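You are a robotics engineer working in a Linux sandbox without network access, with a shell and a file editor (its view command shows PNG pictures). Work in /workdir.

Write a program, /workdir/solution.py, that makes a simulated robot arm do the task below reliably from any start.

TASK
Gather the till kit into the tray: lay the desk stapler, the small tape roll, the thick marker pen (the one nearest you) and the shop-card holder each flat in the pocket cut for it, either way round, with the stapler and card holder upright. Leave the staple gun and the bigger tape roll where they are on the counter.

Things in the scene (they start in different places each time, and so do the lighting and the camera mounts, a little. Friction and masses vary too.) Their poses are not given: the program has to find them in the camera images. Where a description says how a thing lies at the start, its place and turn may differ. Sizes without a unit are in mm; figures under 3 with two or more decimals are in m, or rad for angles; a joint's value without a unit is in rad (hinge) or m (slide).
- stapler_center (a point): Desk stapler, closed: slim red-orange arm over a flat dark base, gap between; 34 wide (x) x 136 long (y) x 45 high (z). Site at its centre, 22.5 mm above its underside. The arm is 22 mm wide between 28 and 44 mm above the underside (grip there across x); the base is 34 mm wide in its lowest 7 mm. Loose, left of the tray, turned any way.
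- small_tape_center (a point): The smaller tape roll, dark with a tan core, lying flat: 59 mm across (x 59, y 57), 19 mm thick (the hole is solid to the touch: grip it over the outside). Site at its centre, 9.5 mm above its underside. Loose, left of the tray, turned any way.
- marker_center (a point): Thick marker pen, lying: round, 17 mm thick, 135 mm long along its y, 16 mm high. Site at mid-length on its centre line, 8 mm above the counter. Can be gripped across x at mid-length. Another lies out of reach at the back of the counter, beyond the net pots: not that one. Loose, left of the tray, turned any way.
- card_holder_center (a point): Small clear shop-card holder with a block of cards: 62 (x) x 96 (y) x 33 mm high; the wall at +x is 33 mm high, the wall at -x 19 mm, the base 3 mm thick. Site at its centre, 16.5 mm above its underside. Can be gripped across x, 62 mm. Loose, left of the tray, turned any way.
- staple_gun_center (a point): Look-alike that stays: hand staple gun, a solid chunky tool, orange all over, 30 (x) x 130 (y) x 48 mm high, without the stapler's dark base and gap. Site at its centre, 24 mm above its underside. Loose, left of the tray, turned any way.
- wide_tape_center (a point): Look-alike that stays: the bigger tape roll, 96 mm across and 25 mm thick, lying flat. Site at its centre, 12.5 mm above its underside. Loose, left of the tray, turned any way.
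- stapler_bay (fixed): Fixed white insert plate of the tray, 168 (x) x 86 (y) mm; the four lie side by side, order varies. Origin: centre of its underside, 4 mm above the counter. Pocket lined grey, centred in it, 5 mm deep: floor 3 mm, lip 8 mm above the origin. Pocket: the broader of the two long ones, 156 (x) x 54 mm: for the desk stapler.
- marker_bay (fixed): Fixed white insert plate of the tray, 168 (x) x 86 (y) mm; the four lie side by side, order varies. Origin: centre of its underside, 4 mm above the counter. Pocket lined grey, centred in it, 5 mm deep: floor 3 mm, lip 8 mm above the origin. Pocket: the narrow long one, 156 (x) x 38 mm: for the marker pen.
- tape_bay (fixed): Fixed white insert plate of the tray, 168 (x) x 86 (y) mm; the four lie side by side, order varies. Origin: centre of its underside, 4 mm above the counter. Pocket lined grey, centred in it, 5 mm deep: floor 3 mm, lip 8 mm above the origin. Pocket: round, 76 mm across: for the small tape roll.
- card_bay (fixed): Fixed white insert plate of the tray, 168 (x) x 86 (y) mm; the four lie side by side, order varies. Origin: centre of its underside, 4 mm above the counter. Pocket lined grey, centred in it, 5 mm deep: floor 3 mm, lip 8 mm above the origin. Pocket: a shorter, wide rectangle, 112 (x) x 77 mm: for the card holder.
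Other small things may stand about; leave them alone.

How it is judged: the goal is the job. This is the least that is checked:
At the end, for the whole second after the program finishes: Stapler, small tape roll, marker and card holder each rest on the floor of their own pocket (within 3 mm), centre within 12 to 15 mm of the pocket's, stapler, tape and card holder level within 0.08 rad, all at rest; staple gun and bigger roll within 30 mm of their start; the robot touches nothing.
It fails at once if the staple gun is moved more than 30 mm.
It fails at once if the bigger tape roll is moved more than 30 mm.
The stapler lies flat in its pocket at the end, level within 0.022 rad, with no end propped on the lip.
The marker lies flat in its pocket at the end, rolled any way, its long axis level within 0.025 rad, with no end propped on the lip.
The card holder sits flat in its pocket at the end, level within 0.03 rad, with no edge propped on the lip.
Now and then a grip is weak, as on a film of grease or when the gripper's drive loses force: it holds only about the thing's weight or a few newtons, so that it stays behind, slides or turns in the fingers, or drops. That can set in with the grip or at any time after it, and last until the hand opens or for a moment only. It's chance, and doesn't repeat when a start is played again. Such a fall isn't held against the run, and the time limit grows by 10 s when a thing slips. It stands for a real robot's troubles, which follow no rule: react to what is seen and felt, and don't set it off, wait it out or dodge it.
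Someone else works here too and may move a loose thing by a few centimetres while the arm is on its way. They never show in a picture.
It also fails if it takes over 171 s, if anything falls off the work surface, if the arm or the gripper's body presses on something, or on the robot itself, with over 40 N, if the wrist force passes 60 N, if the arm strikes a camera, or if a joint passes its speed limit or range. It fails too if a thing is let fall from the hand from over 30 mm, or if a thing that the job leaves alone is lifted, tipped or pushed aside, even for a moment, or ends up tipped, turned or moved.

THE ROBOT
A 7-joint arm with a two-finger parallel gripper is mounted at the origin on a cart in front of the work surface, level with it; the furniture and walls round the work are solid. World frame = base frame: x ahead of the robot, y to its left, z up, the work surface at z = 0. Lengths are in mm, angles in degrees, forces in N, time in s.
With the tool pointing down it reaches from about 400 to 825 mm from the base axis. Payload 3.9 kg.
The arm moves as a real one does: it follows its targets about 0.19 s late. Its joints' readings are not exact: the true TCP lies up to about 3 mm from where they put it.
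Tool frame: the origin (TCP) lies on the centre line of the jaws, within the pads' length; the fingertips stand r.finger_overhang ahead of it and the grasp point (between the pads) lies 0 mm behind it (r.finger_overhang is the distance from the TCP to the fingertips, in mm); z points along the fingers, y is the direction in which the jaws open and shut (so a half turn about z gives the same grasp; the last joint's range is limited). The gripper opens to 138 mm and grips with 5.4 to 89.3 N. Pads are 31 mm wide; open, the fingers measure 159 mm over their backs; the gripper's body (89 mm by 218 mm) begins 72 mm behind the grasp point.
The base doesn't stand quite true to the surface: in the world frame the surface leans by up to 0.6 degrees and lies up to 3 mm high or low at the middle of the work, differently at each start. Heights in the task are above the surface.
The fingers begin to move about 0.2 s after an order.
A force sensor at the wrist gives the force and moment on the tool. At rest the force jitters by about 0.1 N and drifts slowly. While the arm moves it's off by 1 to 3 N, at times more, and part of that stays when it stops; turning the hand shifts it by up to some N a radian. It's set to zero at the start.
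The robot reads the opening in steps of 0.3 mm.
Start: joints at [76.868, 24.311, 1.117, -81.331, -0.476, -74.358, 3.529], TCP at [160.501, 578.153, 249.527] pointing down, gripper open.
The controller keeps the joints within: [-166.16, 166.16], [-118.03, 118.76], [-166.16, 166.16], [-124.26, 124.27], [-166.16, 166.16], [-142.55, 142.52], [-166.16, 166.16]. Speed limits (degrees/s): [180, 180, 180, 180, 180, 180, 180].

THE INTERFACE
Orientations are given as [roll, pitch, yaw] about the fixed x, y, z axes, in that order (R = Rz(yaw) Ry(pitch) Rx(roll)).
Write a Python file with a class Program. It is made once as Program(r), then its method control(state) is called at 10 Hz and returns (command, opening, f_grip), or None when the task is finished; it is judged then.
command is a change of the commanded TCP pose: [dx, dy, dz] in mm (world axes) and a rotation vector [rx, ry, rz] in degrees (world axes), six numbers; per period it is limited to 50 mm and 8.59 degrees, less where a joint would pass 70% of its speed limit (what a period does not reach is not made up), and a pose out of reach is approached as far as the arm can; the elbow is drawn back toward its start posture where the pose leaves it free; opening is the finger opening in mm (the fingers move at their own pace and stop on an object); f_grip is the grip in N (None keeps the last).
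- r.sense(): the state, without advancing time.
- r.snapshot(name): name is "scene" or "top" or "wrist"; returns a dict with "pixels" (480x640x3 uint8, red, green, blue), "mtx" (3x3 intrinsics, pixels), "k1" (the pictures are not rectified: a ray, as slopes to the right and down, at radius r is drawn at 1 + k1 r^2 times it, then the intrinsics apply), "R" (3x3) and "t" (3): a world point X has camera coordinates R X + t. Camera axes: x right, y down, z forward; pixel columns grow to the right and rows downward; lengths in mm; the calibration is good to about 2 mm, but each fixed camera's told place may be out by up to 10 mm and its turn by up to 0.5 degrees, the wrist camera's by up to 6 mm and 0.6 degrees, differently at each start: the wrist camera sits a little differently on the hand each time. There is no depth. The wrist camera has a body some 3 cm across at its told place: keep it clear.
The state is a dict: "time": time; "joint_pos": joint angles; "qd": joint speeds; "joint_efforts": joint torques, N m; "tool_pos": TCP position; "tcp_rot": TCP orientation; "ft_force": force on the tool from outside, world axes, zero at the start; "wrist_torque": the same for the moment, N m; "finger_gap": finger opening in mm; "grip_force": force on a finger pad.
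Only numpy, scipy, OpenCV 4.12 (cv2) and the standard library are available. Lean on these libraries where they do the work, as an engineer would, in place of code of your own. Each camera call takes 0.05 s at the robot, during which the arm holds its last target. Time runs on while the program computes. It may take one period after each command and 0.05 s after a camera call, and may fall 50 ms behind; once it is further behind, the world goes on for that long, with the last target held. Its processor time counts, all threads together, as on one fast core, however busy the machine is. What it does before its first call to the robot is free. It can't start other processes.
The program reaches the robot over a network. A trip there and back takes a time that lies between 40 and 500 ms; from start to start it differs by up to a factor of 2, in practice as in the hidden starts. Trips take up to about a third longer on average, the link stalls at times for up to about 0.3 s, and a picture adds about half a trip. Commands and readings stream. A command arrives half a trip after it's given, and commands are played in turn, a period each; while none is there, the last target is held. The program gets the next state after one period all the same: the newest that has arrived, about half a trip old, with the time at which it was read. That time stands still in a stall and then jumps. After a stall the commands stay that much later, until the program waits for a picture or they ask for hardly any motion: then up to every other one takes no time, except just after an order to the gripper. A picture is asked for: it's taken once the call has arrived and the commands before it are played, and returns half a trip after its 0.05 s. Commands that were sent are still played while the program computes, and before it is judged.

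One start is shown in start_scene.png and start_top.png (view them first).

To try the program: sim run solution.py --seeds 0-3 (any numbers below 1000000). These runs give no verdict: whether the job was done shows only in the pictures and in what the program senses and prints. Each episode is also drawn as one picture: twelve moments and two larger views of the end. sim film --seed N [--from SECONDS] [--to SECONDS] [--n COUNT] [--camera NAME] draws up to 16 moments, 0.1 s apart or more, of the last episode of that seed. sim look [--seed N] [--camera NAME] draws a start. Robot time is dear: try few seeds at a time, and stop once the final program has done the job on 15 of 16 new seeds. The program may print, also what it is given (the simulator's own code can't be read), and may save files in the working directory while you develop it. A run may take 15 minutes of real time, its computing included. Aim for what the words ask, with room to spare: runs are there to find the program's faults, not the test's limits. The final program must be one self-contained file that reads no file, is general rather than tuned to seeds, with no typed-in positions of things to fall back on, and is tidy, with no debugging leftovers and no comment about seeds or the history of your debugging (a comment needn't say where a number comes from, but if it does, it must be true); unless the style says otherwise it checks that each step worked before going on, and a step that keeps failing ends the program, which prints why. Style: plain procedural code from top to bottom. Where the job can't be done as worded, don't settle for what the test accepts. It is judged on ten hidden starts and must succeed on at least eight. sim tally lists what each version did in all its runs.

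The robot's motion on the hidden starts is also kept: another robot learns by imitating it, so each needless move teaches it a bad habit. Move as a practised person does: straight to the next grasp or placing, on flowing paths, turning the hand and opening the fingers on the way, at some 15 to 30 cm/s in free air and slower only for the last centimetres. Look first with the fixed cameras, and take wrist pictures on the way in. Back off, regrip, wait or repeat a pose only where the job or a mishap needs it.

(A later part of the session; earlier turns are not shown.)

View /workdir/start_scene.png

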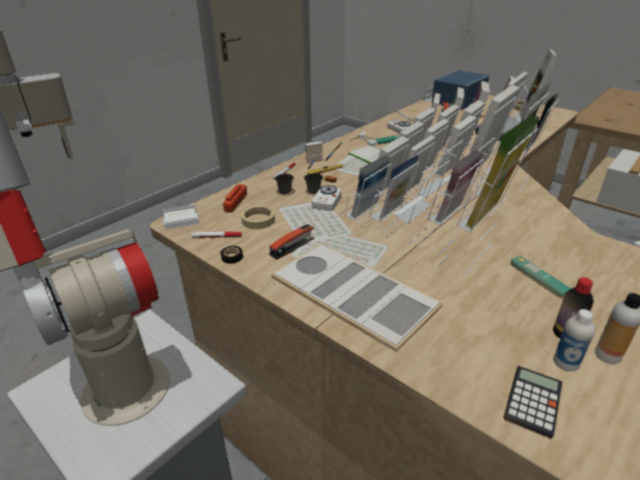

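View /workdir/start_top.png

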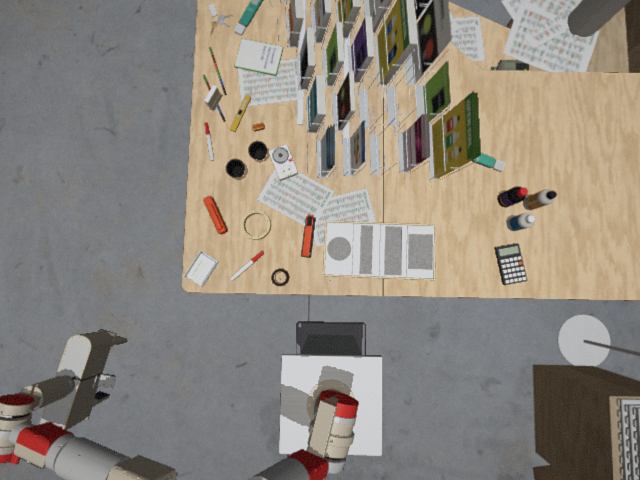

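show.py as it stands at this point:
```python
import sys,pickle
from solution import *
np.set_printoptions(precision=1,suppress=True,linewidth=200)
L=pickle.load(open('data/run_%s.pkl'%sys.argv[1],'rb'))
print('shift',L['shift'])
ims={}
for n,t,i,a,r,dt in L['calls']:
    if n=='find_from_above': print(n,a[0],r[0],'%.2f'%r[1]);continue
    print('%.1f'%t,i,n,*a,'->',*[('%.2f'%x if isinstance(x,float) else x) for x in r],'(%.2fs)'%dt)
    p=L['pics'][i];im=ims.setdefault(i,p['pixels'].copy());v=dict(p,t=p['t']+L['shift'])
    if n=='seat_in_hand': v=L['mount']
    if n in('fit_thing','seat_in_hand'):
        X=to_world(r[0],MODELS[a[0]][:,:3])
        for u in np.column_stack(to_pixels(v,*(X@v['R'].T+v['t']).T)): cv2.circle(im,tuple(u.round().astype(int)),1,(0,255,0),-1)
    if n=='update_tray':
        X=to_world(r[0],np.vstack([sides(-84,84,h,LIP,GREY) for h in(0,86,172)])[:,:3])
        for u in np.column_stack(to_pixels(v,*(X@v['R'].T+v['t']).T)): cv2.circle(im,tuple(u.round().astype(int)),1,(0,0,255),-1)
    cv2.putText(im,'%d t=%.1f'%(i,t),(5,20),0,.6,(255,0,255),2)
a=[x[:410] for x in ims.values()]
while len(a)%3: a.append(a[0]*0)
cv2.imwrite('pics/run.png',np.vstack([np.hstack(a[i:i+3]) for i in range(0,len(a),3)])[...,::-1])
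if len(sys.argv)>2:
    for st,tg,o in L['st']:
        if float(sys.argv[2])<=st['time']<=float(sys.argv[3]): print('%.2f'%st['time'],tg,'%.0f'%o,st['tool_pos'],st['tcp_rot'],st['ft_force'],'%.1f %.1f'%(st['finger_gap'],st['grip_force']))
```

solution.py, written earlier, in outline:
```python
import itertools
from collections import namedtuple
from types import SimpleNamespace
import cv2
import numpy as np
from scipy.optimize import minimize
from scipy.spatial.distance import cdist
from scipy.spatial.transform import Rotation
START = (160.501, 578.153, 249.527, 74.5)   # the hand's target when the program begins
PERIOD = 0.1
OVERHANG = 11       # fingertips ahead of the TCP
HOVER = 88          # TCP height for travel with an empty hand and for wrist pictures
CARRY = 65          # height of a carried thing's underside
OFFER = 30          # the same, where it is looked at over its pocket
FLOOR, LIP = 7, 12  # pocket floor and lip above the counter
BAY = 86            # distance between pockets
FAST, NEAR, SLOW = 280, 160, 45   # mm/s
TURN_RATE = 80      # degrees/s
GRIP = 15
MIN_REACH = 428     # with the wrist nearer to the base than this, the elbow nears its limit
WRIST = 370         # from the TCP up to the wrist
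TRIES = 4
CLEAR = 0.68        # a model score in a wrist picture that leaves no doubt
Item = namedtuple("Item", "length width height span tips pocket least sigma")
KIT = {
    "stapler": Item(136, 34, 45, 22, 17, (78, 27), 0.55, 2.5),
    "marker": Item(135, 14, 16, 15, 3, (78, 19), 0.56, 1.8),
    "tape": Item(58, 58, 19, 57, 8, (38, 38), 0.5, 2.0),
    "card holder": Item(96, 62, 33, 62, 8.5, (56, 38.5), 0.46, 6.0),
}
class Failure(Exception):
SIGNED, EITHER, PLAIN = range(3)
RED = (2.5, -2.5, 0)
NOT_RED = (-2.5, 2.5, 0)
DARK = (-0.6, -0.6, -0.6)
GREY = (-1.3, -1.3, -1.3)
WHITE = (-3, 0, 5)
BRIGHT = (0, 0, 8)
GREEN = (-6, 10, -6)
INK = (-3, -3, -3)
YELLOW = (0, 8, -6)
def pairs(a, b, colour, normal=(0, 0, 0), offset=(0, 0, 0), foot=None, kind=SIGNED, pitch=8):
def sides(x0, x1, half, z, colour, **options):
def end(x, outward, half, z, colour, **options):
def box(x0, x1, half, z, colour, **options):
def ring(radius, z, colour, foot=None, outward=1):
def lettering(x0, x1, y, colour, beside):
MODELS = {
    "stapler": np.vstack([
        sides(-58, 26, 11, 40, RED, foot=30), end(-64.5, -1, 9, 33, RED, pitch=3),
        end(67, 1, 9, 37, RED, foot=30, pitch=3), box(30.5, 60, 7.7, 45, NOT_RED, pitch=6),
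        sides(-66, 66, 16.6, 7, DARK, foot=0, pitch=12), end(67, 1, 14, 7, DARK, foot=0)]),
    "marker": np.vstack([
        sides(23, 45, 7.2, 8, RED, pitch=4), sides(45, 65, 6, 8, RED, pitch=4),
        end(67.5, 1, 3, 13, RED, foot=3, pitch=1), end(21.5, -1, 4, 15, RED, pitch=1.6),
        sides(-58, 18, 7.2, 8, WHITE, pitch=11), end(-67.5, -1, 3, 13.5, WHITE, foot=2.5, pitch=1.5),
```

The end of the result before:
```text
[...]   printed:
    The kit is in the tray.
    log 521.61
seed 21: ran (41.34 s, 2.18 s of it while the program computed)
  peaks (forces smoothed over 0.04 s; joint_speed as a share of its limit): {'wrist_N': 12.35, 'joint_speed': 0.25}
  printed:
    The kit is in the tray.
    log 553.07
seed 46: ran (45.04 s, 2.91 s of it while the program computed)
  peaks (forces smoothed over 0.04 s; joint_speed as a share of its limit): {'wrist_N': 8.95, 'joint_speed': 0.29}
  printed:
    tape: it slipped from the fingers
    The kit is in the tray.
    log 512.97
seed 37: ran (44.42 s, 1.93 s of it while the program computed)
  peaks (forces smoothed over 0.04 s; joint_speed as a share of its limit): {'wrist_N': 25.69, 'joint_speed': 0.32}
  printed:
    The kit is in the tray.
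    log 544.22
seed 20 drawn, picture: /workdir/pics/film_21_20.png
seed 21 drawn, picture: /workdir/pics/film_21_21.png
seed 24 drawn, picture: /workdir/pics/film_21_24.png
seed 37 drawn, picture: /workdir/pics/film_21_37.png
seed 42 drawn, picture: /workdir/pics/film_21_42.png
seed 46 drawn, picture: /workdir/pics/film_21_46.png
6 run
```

```bash
cd /workdir; cat > summ.py <<'E'
import pickle,glob,sys
from solution import *
np.set_printoptions(precision=1,suppress=True,linewidth=200)
fin=[]
for k in sys.argv[1:]:
    L=pickle.load(open('data/run_%s.pkl'%k,'rb'));S=L['st'];tray=None;out=[]
    for n,t,i,a,r,dt in L['calls']:
        if n=='update_tray': tray=r[0]
        if n=='fit_thing' and a[2]==20:
            d=to_local(tray,r[0][:3]);out.append('%s %+.1f %+.1f %+.1f° s%.2f'%(a[0][:4],d[0],wrap(d[1]+43,86),0 if a[0]=='tape' else wrap(r[0][3]-tray[3],180),r[1]))
        if n=='seat_in_hand' and (r[0][4]!=0 or abs(r[0][0])>3): out.append('SEAT%s'%r[0])
        if n=='fit_thing' and a[2] in(24,76) and r[1]<.68: out.append('LOW(%s %d %.2f)'%(a[0][:4],a[2],r[1]))
    F=np.array([s[0]['ft_force'] for s in S]);j=np.linalg.norm(F,axis=1).argmax();q=np.array([s[0]['joint_pos'] for s in S])
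    print(k,' | '.join(out),'|| F',F[j],'t=%.1f gap %.0f at'%(S[j][0]['time'],S[j][0]['finger_gap']),S[j][0]['tool_pos'],'q4 %.1f q7 %.0f'%(q[:,3].min(),abs(q[:,6]).max()))
    fin.append(L['pics'][-1]['pixels'][:410])
while len(fin)%3: fin.append(fin[0]*0)
cv2.imwrite('pics/fin.png',np.vstack([np.hstack(fin[i:i+3]) for i in range(0,len(fin),3)])[...,::-1])
E
python3 summ.py 505.73 544.86 521.61 553.07 512.97 544.22; python3 show.py 512.97 | grep tape; cp pics/run.png pics/run1.png;  python3 show.py 505.73 14 24 | grep -E '^[0-9]+\.[0-9][0-9] '
```

View /workdir/pics/run1.png

```text
505.73 mark -0.4 -1.2 -0.7° s0.73 | stap +1.1 +1.1 +0.4° s0.89 | LOW(card 24 0.62) | LOW(card 76 0.62) | card +0.2 +0.1 -0.3° s0.69 | tape +3.3 +1.3 +0.0° s0.96 || F [ 0.6  0.5 -6. ] t=19.3 gap 21 at [419.3 -27.2  92.3] q4 -118.5 q7 109
544.86 SEAT[   3.4    0.   -28.  -180.     0. ] | stap -1.3 -0.0 -0.2° s0.81 | LOW(card 24 0.53) | LOW(card 76 0.53) | card +1.6 +0.0 -0.1° s0.68 | tape +0.4 -0.2 +0.0° s0.82 | mark -0.2 -0.6 +0.2° s0.81 || F [-1.4  0.3 13.7] t=16.9 gap 62 at [560.6  11.6  21.7] q4 -106.2 q7 55
521.61 card +0.7 +0.7 -0.0° s0.76 | tape -0.7 +0.0 +0.0° s0.79 | stap -0.6 +0.3 +0.2° s0.81 | mark +0.8 -0.2 +0.1° s0.85 || F [ 0.1 -0.9 12.8] t=6.1 gap 62 at [413.5 267.3  19. ] q4 -118.7 q7 66
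553.07 card +1.3 -0.0 +0.1° s0.79 | tape +0.8 -0.8 +0.0° s0.95 | stap +0.3 -0.0 +0.2° s0.93 | mark +1.0 -1.5 +1.0° s0.80 || F [-2.3 -0.9 12.4] t=5.9 gap 62 at [441.6 322.6  18.9] q4 -114.9 q7 69
512.97 mark +0.2 +0.8 +0.1° s0.76 | stap -0.3 -0.5 +0.1° s0.74 | LOW(card 24 0.68) | LOW(card 76 0.68) | card +0.2 +0.2 +0.0° s0.74 | tape +0.7 -0.3 +0.0° s0.76 || F [ 0.3 -0.1  7.7] t=11.2 gap 18 at [ 563.1 -383.7   24.1] q4 -108.7 q7 81
544.22 card -1.9 +0.6 +0.1° s0.76 | mark +1.4 -0.2 +0.3° s0.84 | tape +0.1 -0.2 +0.0° s0.94 | stap +0.2 -0.7 -0.2° s0.87 || F [-2.5  3.5 25.3] t=11.2 gap 62 at [ 522.2 -354.4   32.9] q4 -116.4 q7 72
find_from_above tape [611.1 326.8   0.    0.    0. ] 0.88
find_from_above big tape [610.9 220.2   0.    0.    0. ] 0.51
4.0 2 fit_thing tape [611.6 336.7  -2.1   0.    0. ] 32 12 -> [611.2 337.9  -2.1   0.    0. ] 0.92 (0.02s)
33.4 11 fit_thing tape [611.2 337.9  -1.3   0.    0. ] 24 18 -> [613.2 337.9  -1.3   0.    0. ] 0.86 (0.02s)
33.4 11 note_height tape [613.2 337.9  -1.3   0.    0. ] -> [613.1 337.8  -1.9   0.    0. ] (array([612.8, 337.6,  -3.1]), np.float64(2.9296956756112738)) (0.02s)
33.4 11 fit_thing big tape [613.3 228.3  -1.1   0.    0. ] 32 12 -> [613.5 231.5  -1.1   0.    0. ] 0.45105922 (0.02s)
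36.5 12 fit_thing tape [609.5 335.9  -1.9  42.8   0. ] 24 18 -> [610.4 337.7  -1.9  42.8   0. ] 0.86 (0.02s)
36.5 12 note_height tape [610.4 337.7  -1.9  42.8   0. ] -> [610.4 337.7  -2.   42.8   0. ] (array([610.3, 337.7,  -2.4]), np.float64(2.91845564602356)) (0.02s)
36.5 12 fit_thing big tape [613.3 228.3  -1.2   0.    0. ] 32 12 -> [614.1 231.3  -1.2   0.    0. ] 0.43310374 (0.02s)
41.1 13 seat_in_hand tape [  0.   0. -19.   0.   0.] -> [ -0.3   0.  -19.    0.    0. ] 0.00 (0.04s)
43.6 14 fit_thing tape [ 550.3 -122.8   10.6    2.6    0. ] 20 12 -> [ 551.2 -122.6   10.6    2.6    0. ] 0.76 (0.02s)
14.06 [425.4 -43.9  88.  -51.1] 52 [ 462. -181.   91.] [-179.9   -0.4  -28.9] [-0.1 -0.8  0.2] 52.2 0.0
14.17 [419.5 -16.9  88.  -55.4] 52 [ 455.6 -151.6   91.1] [-179.9   -0.4  -33.6] [2.  0.8 1.3] 52.2 0.0
14.25 [413.6  10.1  88.  -59.7] 52 [ 450.7 -128.9   91.1] [-179.8   -0.4  -37.2] [ 1.4  2.3 -0.5] 52.2 0.0
14.38 [407.6  37.   88.  -63.9] 52 [443.2 -94.9  91.1] [-179.8   -0.4  -42.6] [ 3.  -1.1 -0.4] 52.2 0.0
14.47 [401.7  64.   88.  -68.2] 52 [437.7 -69.9  91.2] [-179.7   -0.3  -46.6] [ 2.3  0.5 -1. ] 52.2 0.0
14.57 [395.7  91.   88.  -72.5] 52 [431.2 -40.5  91.2] [179.9   0.1 -51.2] [ 0.9 -0.6 -1.6] 52.2 0.0
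14.68 [389.8 118.   88.  -76.7] 52 [426.3 -13.5  91. ] [179.4   0.4 -55.4] [ 0.1  1.1 -1.9] 52.2 0.0
14.77 [383.9 144.9  88.  -81. ] 52 [421.   11.6  91.4] [178.8   0.7 -59.4] [-0.7  0.6 -0.7] 52.2 0.0
14.88 [378.4 169.6  88.  -84.9] 52 [414.8  41.3  92.3] [178.2   0.8 -64. ] [ 2.  -0.1 -0.5] 52.2 0.0
14.97 [374.5 187.6  88.  -87.8] 52 [408.5  68.7  93. ] [177.9   0.6 -68.3] [ 0.4  0.3 -0.8] 52.2 0.0
15.07 [372.5 196.6  88.  -89.2] 52 [401.5  95.8  93.1] [177.7   0.3 -72.5] [ 0.4  0.6 -1.7] 52.2 0.0
15.16 [372.  198.9  88.  -89.5] 52 [395.  118.1  92.8] [177.7   0.1 -76.1] [ 2.3 -0.5  0.9] 52.2 0.0
15.27 [371.7 198.1  87.8 -89.5] 52 [385.9 145.8  92. ] [177.8  -0.2 -80.5] [ 2.4  0.4 -0.2] 52.2 0.0
15.81 [370.5 194.9  87.2 -89.5] 52 [371.7 198.9  89.7] [179.2  -0.3 -89.4] [ 0.7  0.1 -0.3] 52.2 0.0
15.91 [368.2 188.6  85.8 -89.5] 52 [371.8 198.8  88.9] [179.2  -0.4 -89.5] [ 0.6 -0.4 -0.5] 52.2 0.0
16.00 [365.3 180.6  82.9 -89.5] 52 [371.9 198.7  88.4] [179.2  -0.4 -89.6] [ 0.7 -0.2 -0.4] 52.2 0.0
16.10 [363.  174.3  76.7 -89.6] 52 [371.8 198.5  88.1] [179.1  -0.5 -89.6] [ 0.6 -0.4 -0.3] 52.2 0.0
16.20 [361.9 171.1  66.3 -89.6] 52 [372.  197.7  87.8] [179.1  -0.5 -89.5] [ 0.7  0.3 -0.8] 52.2 0.0
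16.30 [361.6 170.2  53.5 -89.6] 52 [371.1 194.   87.2] [178.6  -0.7 -89.5] [ 0.6  0.6 -0.9] 52.2 0.0
16.41 [361.6 170.2  42.1 -89.6] 52 [371.  187.9  85.9] [178.1  -1.  -89.5] [ 1.1  0.8 -0.2] 52.2 0.0
16.48 [361.6 170.2  34.6 -89.6] 52 [369.7 182.   82.9] [177.6  -1.2 -89.5] [ 1.2 -0.8  0.7] 52.2 0.0
16.59 [361.6 170.2  30.7 -89.6] 52 [365.7 173.6  74.6] [176.7  -1.7 -89.8] [-0.4 -1.4  0.5] 52.2 0.0
16.69 [361.6 170.2  29.3 -89.6] 52 [364.7 169.7  63.8] [176.3  -1.8 -89.9] [-0.1  0.7 -0.2] 52.2 0.0
16.79 [361.6 170.2  28.9 -89.6] 52 [364.2 167.3  52.2] [176.1  -1.9 -90.1] [ 0.6 -0.4 -1.3] 52.2 0.0
16.90 [361.6 170.2  28.9 -89.6] 0 [362.8 168.5  41.7] [176.   -1.9 -89.8] [ 1.2 -0.7 -1.9] 52.2 0.0
17.01 [361.6 170.2  28.9 -89.6] 0 [362.2 169.2  34.9] [176.   -1.9 -89.7] [ 0.8 -0.7 -0.6] 52.2 0.0
17.11 [361.6 170.2  28.9 -89.6] 0 [361.9 169.8  31.6] [176.   -1.9 -89.6] [ 0.6  0.4 -1.2] 52.2 0.0
17.20 [361.6 170.2  28.9 -89.6] 0 [361.7 170.1  30.1] [176.   -1.8 -89.5] [ 1.1  0.1 -0.9] 52.2 0.0
17.29 [361.6 170.2  28.9 -89.6] 0 [361.7 170.3  29.5] [176.   -1.8 -89.5] [ 0.6  0.  -0.8] 52.2 0.0
17.40 [361.6 170.2  28.9 -89.6] 0 [361.6 170.4  29.2] [176.   -1.8 -89.5] [ 0.5  0.  -0.7] 37.1 0.0
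17.50 [361.6 170.2  30.2 -89.6] 0 [361.4 170.4  29.2] [176.   -1.8 -89.4] [ 0.3 -0.3  0.2] 21.4 15.0
17.60 [361.6 170.2  35.3 -89.6] 0 [361.5 170.4  29.2] [176.   -1.8 -89.5] [-0.2  0.   1.5] 21.4 15.0
17.71 [361.6 170.2  45.6 -89.6] 0 [361.4 170.4  29.2] [176.   -1.8 -89.5] [ 0.1 -0.1  1. ] 21.4 15.0
17.81 [361.6 170.2  59.6 -89.6] 0 [361.4 170.4  29.2] [176.   -1.8 -89.4] [-0.   0.   1.2] 21.4 15.0
17.90 [362.1 168.4  73.9 -89.2] 0 [361.4 170.4  29.1] [176.   -1.8 -89.4] [-0.1 -0.1  1.4] 21.4 15.0
17.98 [364.3 161.   84.8 -87.7] 0 [361.  170.3  29.2] [175.9  -1.9 -89.5] [ 2.9  1.1 -2. ] 21.4 15.0
18.09 [369.1 145.4  90.8 -84.6] 0 [355.9 168.8  33.6] [175.3  -2.1 -89.5] [ 0.3  0.2 -4.2] 21.4 15.0
18.21 [375.9 122.9  92.8 -80.1] 0 [357.4 168.9  46.9] [175.5  -2.1 -89.5] [-0.2  1.8 -3.6] 21.4 15.0
18.29 [383.6  97.6  93.  -75.1] 0 [359.4 169.1  58.3] [175.7  -1.9 -89.3] [ 1.6  0.5 -4.1] 21.4 15.0
18.40 [391.3  71.9  93.  -70. ] 0 [359.5 168.3  71.8] [175.6  -1.8 -88.1] [-0.4  0.3 -3.3] 21.4 15.0
18.51 [399.1  46.2  93.  -64.8] 0 [362.7 159.8  82.2] [175.4  -1.5 -85.8] [ 2.   0.3 -1.2] 21.4 15.0
18.59 [406.9  20.5  93.  -59.7] 0 [367.1 146.4  87.3] [175.2  -1.2 -83.5] [-0.3  2.6 -2.3] 21.4 15.0
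18.70 [414.7  -5.2  93.  -54.6] 0 [374.6 122.8  90.6] [175.   -0.7 -79.5] [ 2.   1.9 -3.4] 21.4 15.0
18.81 [422.5 -30.9  93.  -49.5] 0 [383.   97.3  92. ] [175.1   0.  -74.5] [ 0.9  2.4 -1.6] 21.4 15.0
18.90 [430.3 -56.6  93.  -44.3] 0 [389.5  74.4  92.6] [175.3   0.7 -70. ] [ 0.  -0.2 -3.7] 21.4 15.0
19.01 [438.1 -82.3  93.  -39.2] 0 [398.7  47.1  92.9] [176.2   1.2 -64.5] [ 1.1 -0.1 -2.9] 21.4 15.0
19.11 [ 445.9 -107.9   93.   -34.1] 0 [406.8  21.7  93. ] [177.2   1.4 -59.4] [ 0.   0.7 -3.8] 21.4 15.0
19.20 [ 453.6 -133.6   93.   -29. ] 0 [413.9  -1.7  93. ] [178.2   1.2 -54.6] [ 2.1  1.5 -1.5] 21.4 15.0
19.30 [ 461.4 -159.3   93.   -23.9] 0 [419.3 -27.2  92.3] [179.    0.9 -49.4] [ 0.6  0.5 -6. ] 21.4 15.0
19.40 [ 469.2 -185.    93.   -18.7] 0 [427.  -52.2  94.5] [179.6   0.5 -44.1] [ 0.8  1.2 -1.3] 21.4 15.0
19.50 [ 477.  -210.7   93.   -13.6] 0 [436.6 -77.8  95.3] [180.    0.1 -38.9] [-0.8  3.3 -3.2] 21.4 15.0
19.59 [ 484.6 -235.9   92.7   -8.6] 0 [ 444.8 -101.5   95.6] [-179.9   -0.1  -34.1] [ 2.3  0.7 -3.6] 21.4 15.0
19.68 [ 491.3 -257.8   90.4   -4.2] 0 [ 451.7 -124.8   95.6] [-180.    -0.2  -29.4] [ 2.4  1.6 -2.8] 21.4 15.0
19.79 [ 495.8 -272.8   84.    -1.2] 0 [ 460.4 -152.5   95.7] [180.   -0.2 -23.8] [-0.7 -0.  -2.9] 21.4 15.0
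19.90 [ 497.9 -279.7   74.1    0.1] 0 [ 468.9 -180.2   95.7] [179.9  -0.2 -18.3] [-0.9  0.5 -1.3] 21.4 15.0
20.01 [ 498.4 -281.3   64.8    0.5] 0 [ 477.4 -207.8   95.6] [179.9  -0.1 -12.8] [ 0.9 -0.6 -3.1] 21.4 15.0
20.09 [ 498.4 -281.3   59.7    0.5] 0 [ 483.6 -228.1   94.9] [179.9  -0.1  -8.8] [ 2.   0.3 -2.7] 21.4 15.0
20.19 [ 498.4 -281.3   58.4    0.5] 0 [ 489.4 -250.2   92.1] [179.8  -0.2  -4.9] [ 0.3 -0.6 -0.7] 21.4 15.0
20.30 [ 498.4 -281.3   58.     0.4] 0 [ 491.  -270.2   85.5] [179.8  -0.   -2.3] [ 1.  -1.1 -2. ] 21.4 15.0
20.82 [ 498.6 -281.    56.1    0.4] 0 [ 499.  -279.9   59.4] [180.   -0.    0.6] [ 0.6  0.2 -3.2] 21.4 15.0
20.93 [ 498.7 -280.6   52.6    0.3] 0 [ 500.1 -278.3   58.9] [180.   -0.    0.8] [ 0.4  0.1 -3. ] 21.4 15.0
21.02 [ 498.9 -280.3   48.3    0.2] 0 [ 501.  -276.8   58.6] [-180.   -0.    1.] [ 1.1  2.  -2.7] 21.4 15.0
21.12 [ 499.  -280.1   44.     0.1] 0 [ 499.9 -279.1   58.5] [180.   -0.    0.8] [-0.5  0.5 -2.8] 21.4 15.0
21.12 [ 499.  -280.1   40.3    0.1] 0 [ 499.9 -279.1   58.5] [180.   -0.    0.8] [-0.5  0.5 -2.8] 21.4 15.0
21.12 [ 499.  -280.1   37.7    0.1] 0 [ 499.9 -279.1   58.5] [180.   -0.    0.8] [-0.5  0.5 -2.8] 21.4 15.0
21.43 [ 499.  -280.1   36.4    0.1] 0 [ 501.3 -281.7   54.9] [179.9  -0.2   0.3] [-0.4  0.4 -3.2] 21.4 15.0
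21.52 [ 499.  -280.1   36.1    0.1] 0 [ 501.5 -282.    54.4] [179.9  -0.3   0.3] [ 0.2  0.4 -2.7] 21.4 15.0
21.62 [ 499.  -280.1   36.1    0.1] 0 [ 500.9 -281.8   52.2] [179.9  -0.2   0.2] [ 0.   0.3 -2.6] 21.4 15.0
21.73 [ 499.  -280.1   36.1    0.1] 46 [ 499.9 -280.9   47.8] [180.   -0.1   0.2] [-0.3  0.3 -3.2] 21.4 15.0
21.82 [ 499.  -280.1   36.1    0.1] 46 [ 499.6 -280.5   44.1] [180.   -0.1   0.1] [ 0.6  1.3 -2.9] 21.4 15.0
21.93 [ 499.  -280.1   36.1    0.1] 46 [ 499.2 -280.3   40.4] [180.   -0.    0.1] [-0.3  0.5 -2.9] 21.4 15.0
22.02 [ 499.  -280.1   36.1    0.1] 46 [ 499.1 -280.2   38.3] [180.   -0.    0.1] [ 0.3  0.7 -2.7] 21.4 15.0
22.11 [ 499.  -280.1   36.1    0.1] 46 [ 499.  -280.1   37.1] [180.   -0.    0.1] [ 0.5  0.5 -2.3] 21.4 15.0
22.23 [ 499.  -280.1   37.1    0.1] 46 [ 499.2 -280.4   36.7] [180.   -0.    0.1] [ 0.3  1.1 -0.6] 21.4 15.0
22.33 [ 499.  -280.1   41.5    0.1] 46 [ 499.2 -280.4   36.6] [180.   -0.    0.1] [ 0.1  1.3 -0.1] 21.4 15.0
22.42 [ 499.  -280.1   50.1    0.1] 46 [ 499.4 -280.4   36.5] [180.   -0.1   0.1] [ 0.8  1.  -0.3] 32.6 0.0
22.51 [ 499.  -280.1   62.     0.1] 46 [ 499.3 -280.3   36.3] [180.   -0.    0.1] [ 0.5  1.  -0.4] 44.2 0.0
22.62 [ 499.  -280.1   73.9    0.1] 46 [ 499.1 -280.2   36.2] [180.   -0.    0.1] [ 0.6  1.2 -0.2] 45.8 0.0
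22.73 [ 499.  -280.1   82.6    0.1] 46 [ 499.  -280.1   36.1] [180.   -0.    0.1] [ 0.6  1.1 -0.5] 46.1 0.0
22.82 [ 499.  -280.1   86.9    0.1] 46 [ 499.1 -280.2   36. ] [180.   -0.    0.1] [ 0.5  1.  -0.5] 46.1 0.0
22.93 [ 499.  -280.1   88.     0.1] 46 [ 498.  -279.7   36. ] [-179.9    0.2    0.1] [ 0.7  0.1 -0.5] 46.1 0.0
23.02 [ 499.4 -277.9   88.     0.2] 87 [ 495.1 -278.2   38.2] [-179.7    0.6    0.1] [ 0.1  1.5 -1.2] 46.1 0.0
23.69 [ 500.9 -269.    88.     0.5] 87 [ 498.8 -280.    87.2] [-180.     0.     0.1] [ 0.6  0.7 -0.4] 46.1 0.0
23.78 [ 503.9 -251.3   88.     1.1] 87 [ 498.8 -280.    87.5] [-180.     0.     0.1] [ 0.4  0.7 -0.5] 46.1 0.0
23.89 [ 508.  -226.9   88.     1.9] 87 [ 498.8 -280.    87.7] [-180.     0.     0.1] [ 0.5  0.8 -0.4] 46.1 0.0
23.98 [ 512.5 -200.3   88.     2.8] 87 [ 499.  -279.9   88.1] [180.  -0.   0.] [ 0.4  0.5 -0.7] 46.1 0.0
```

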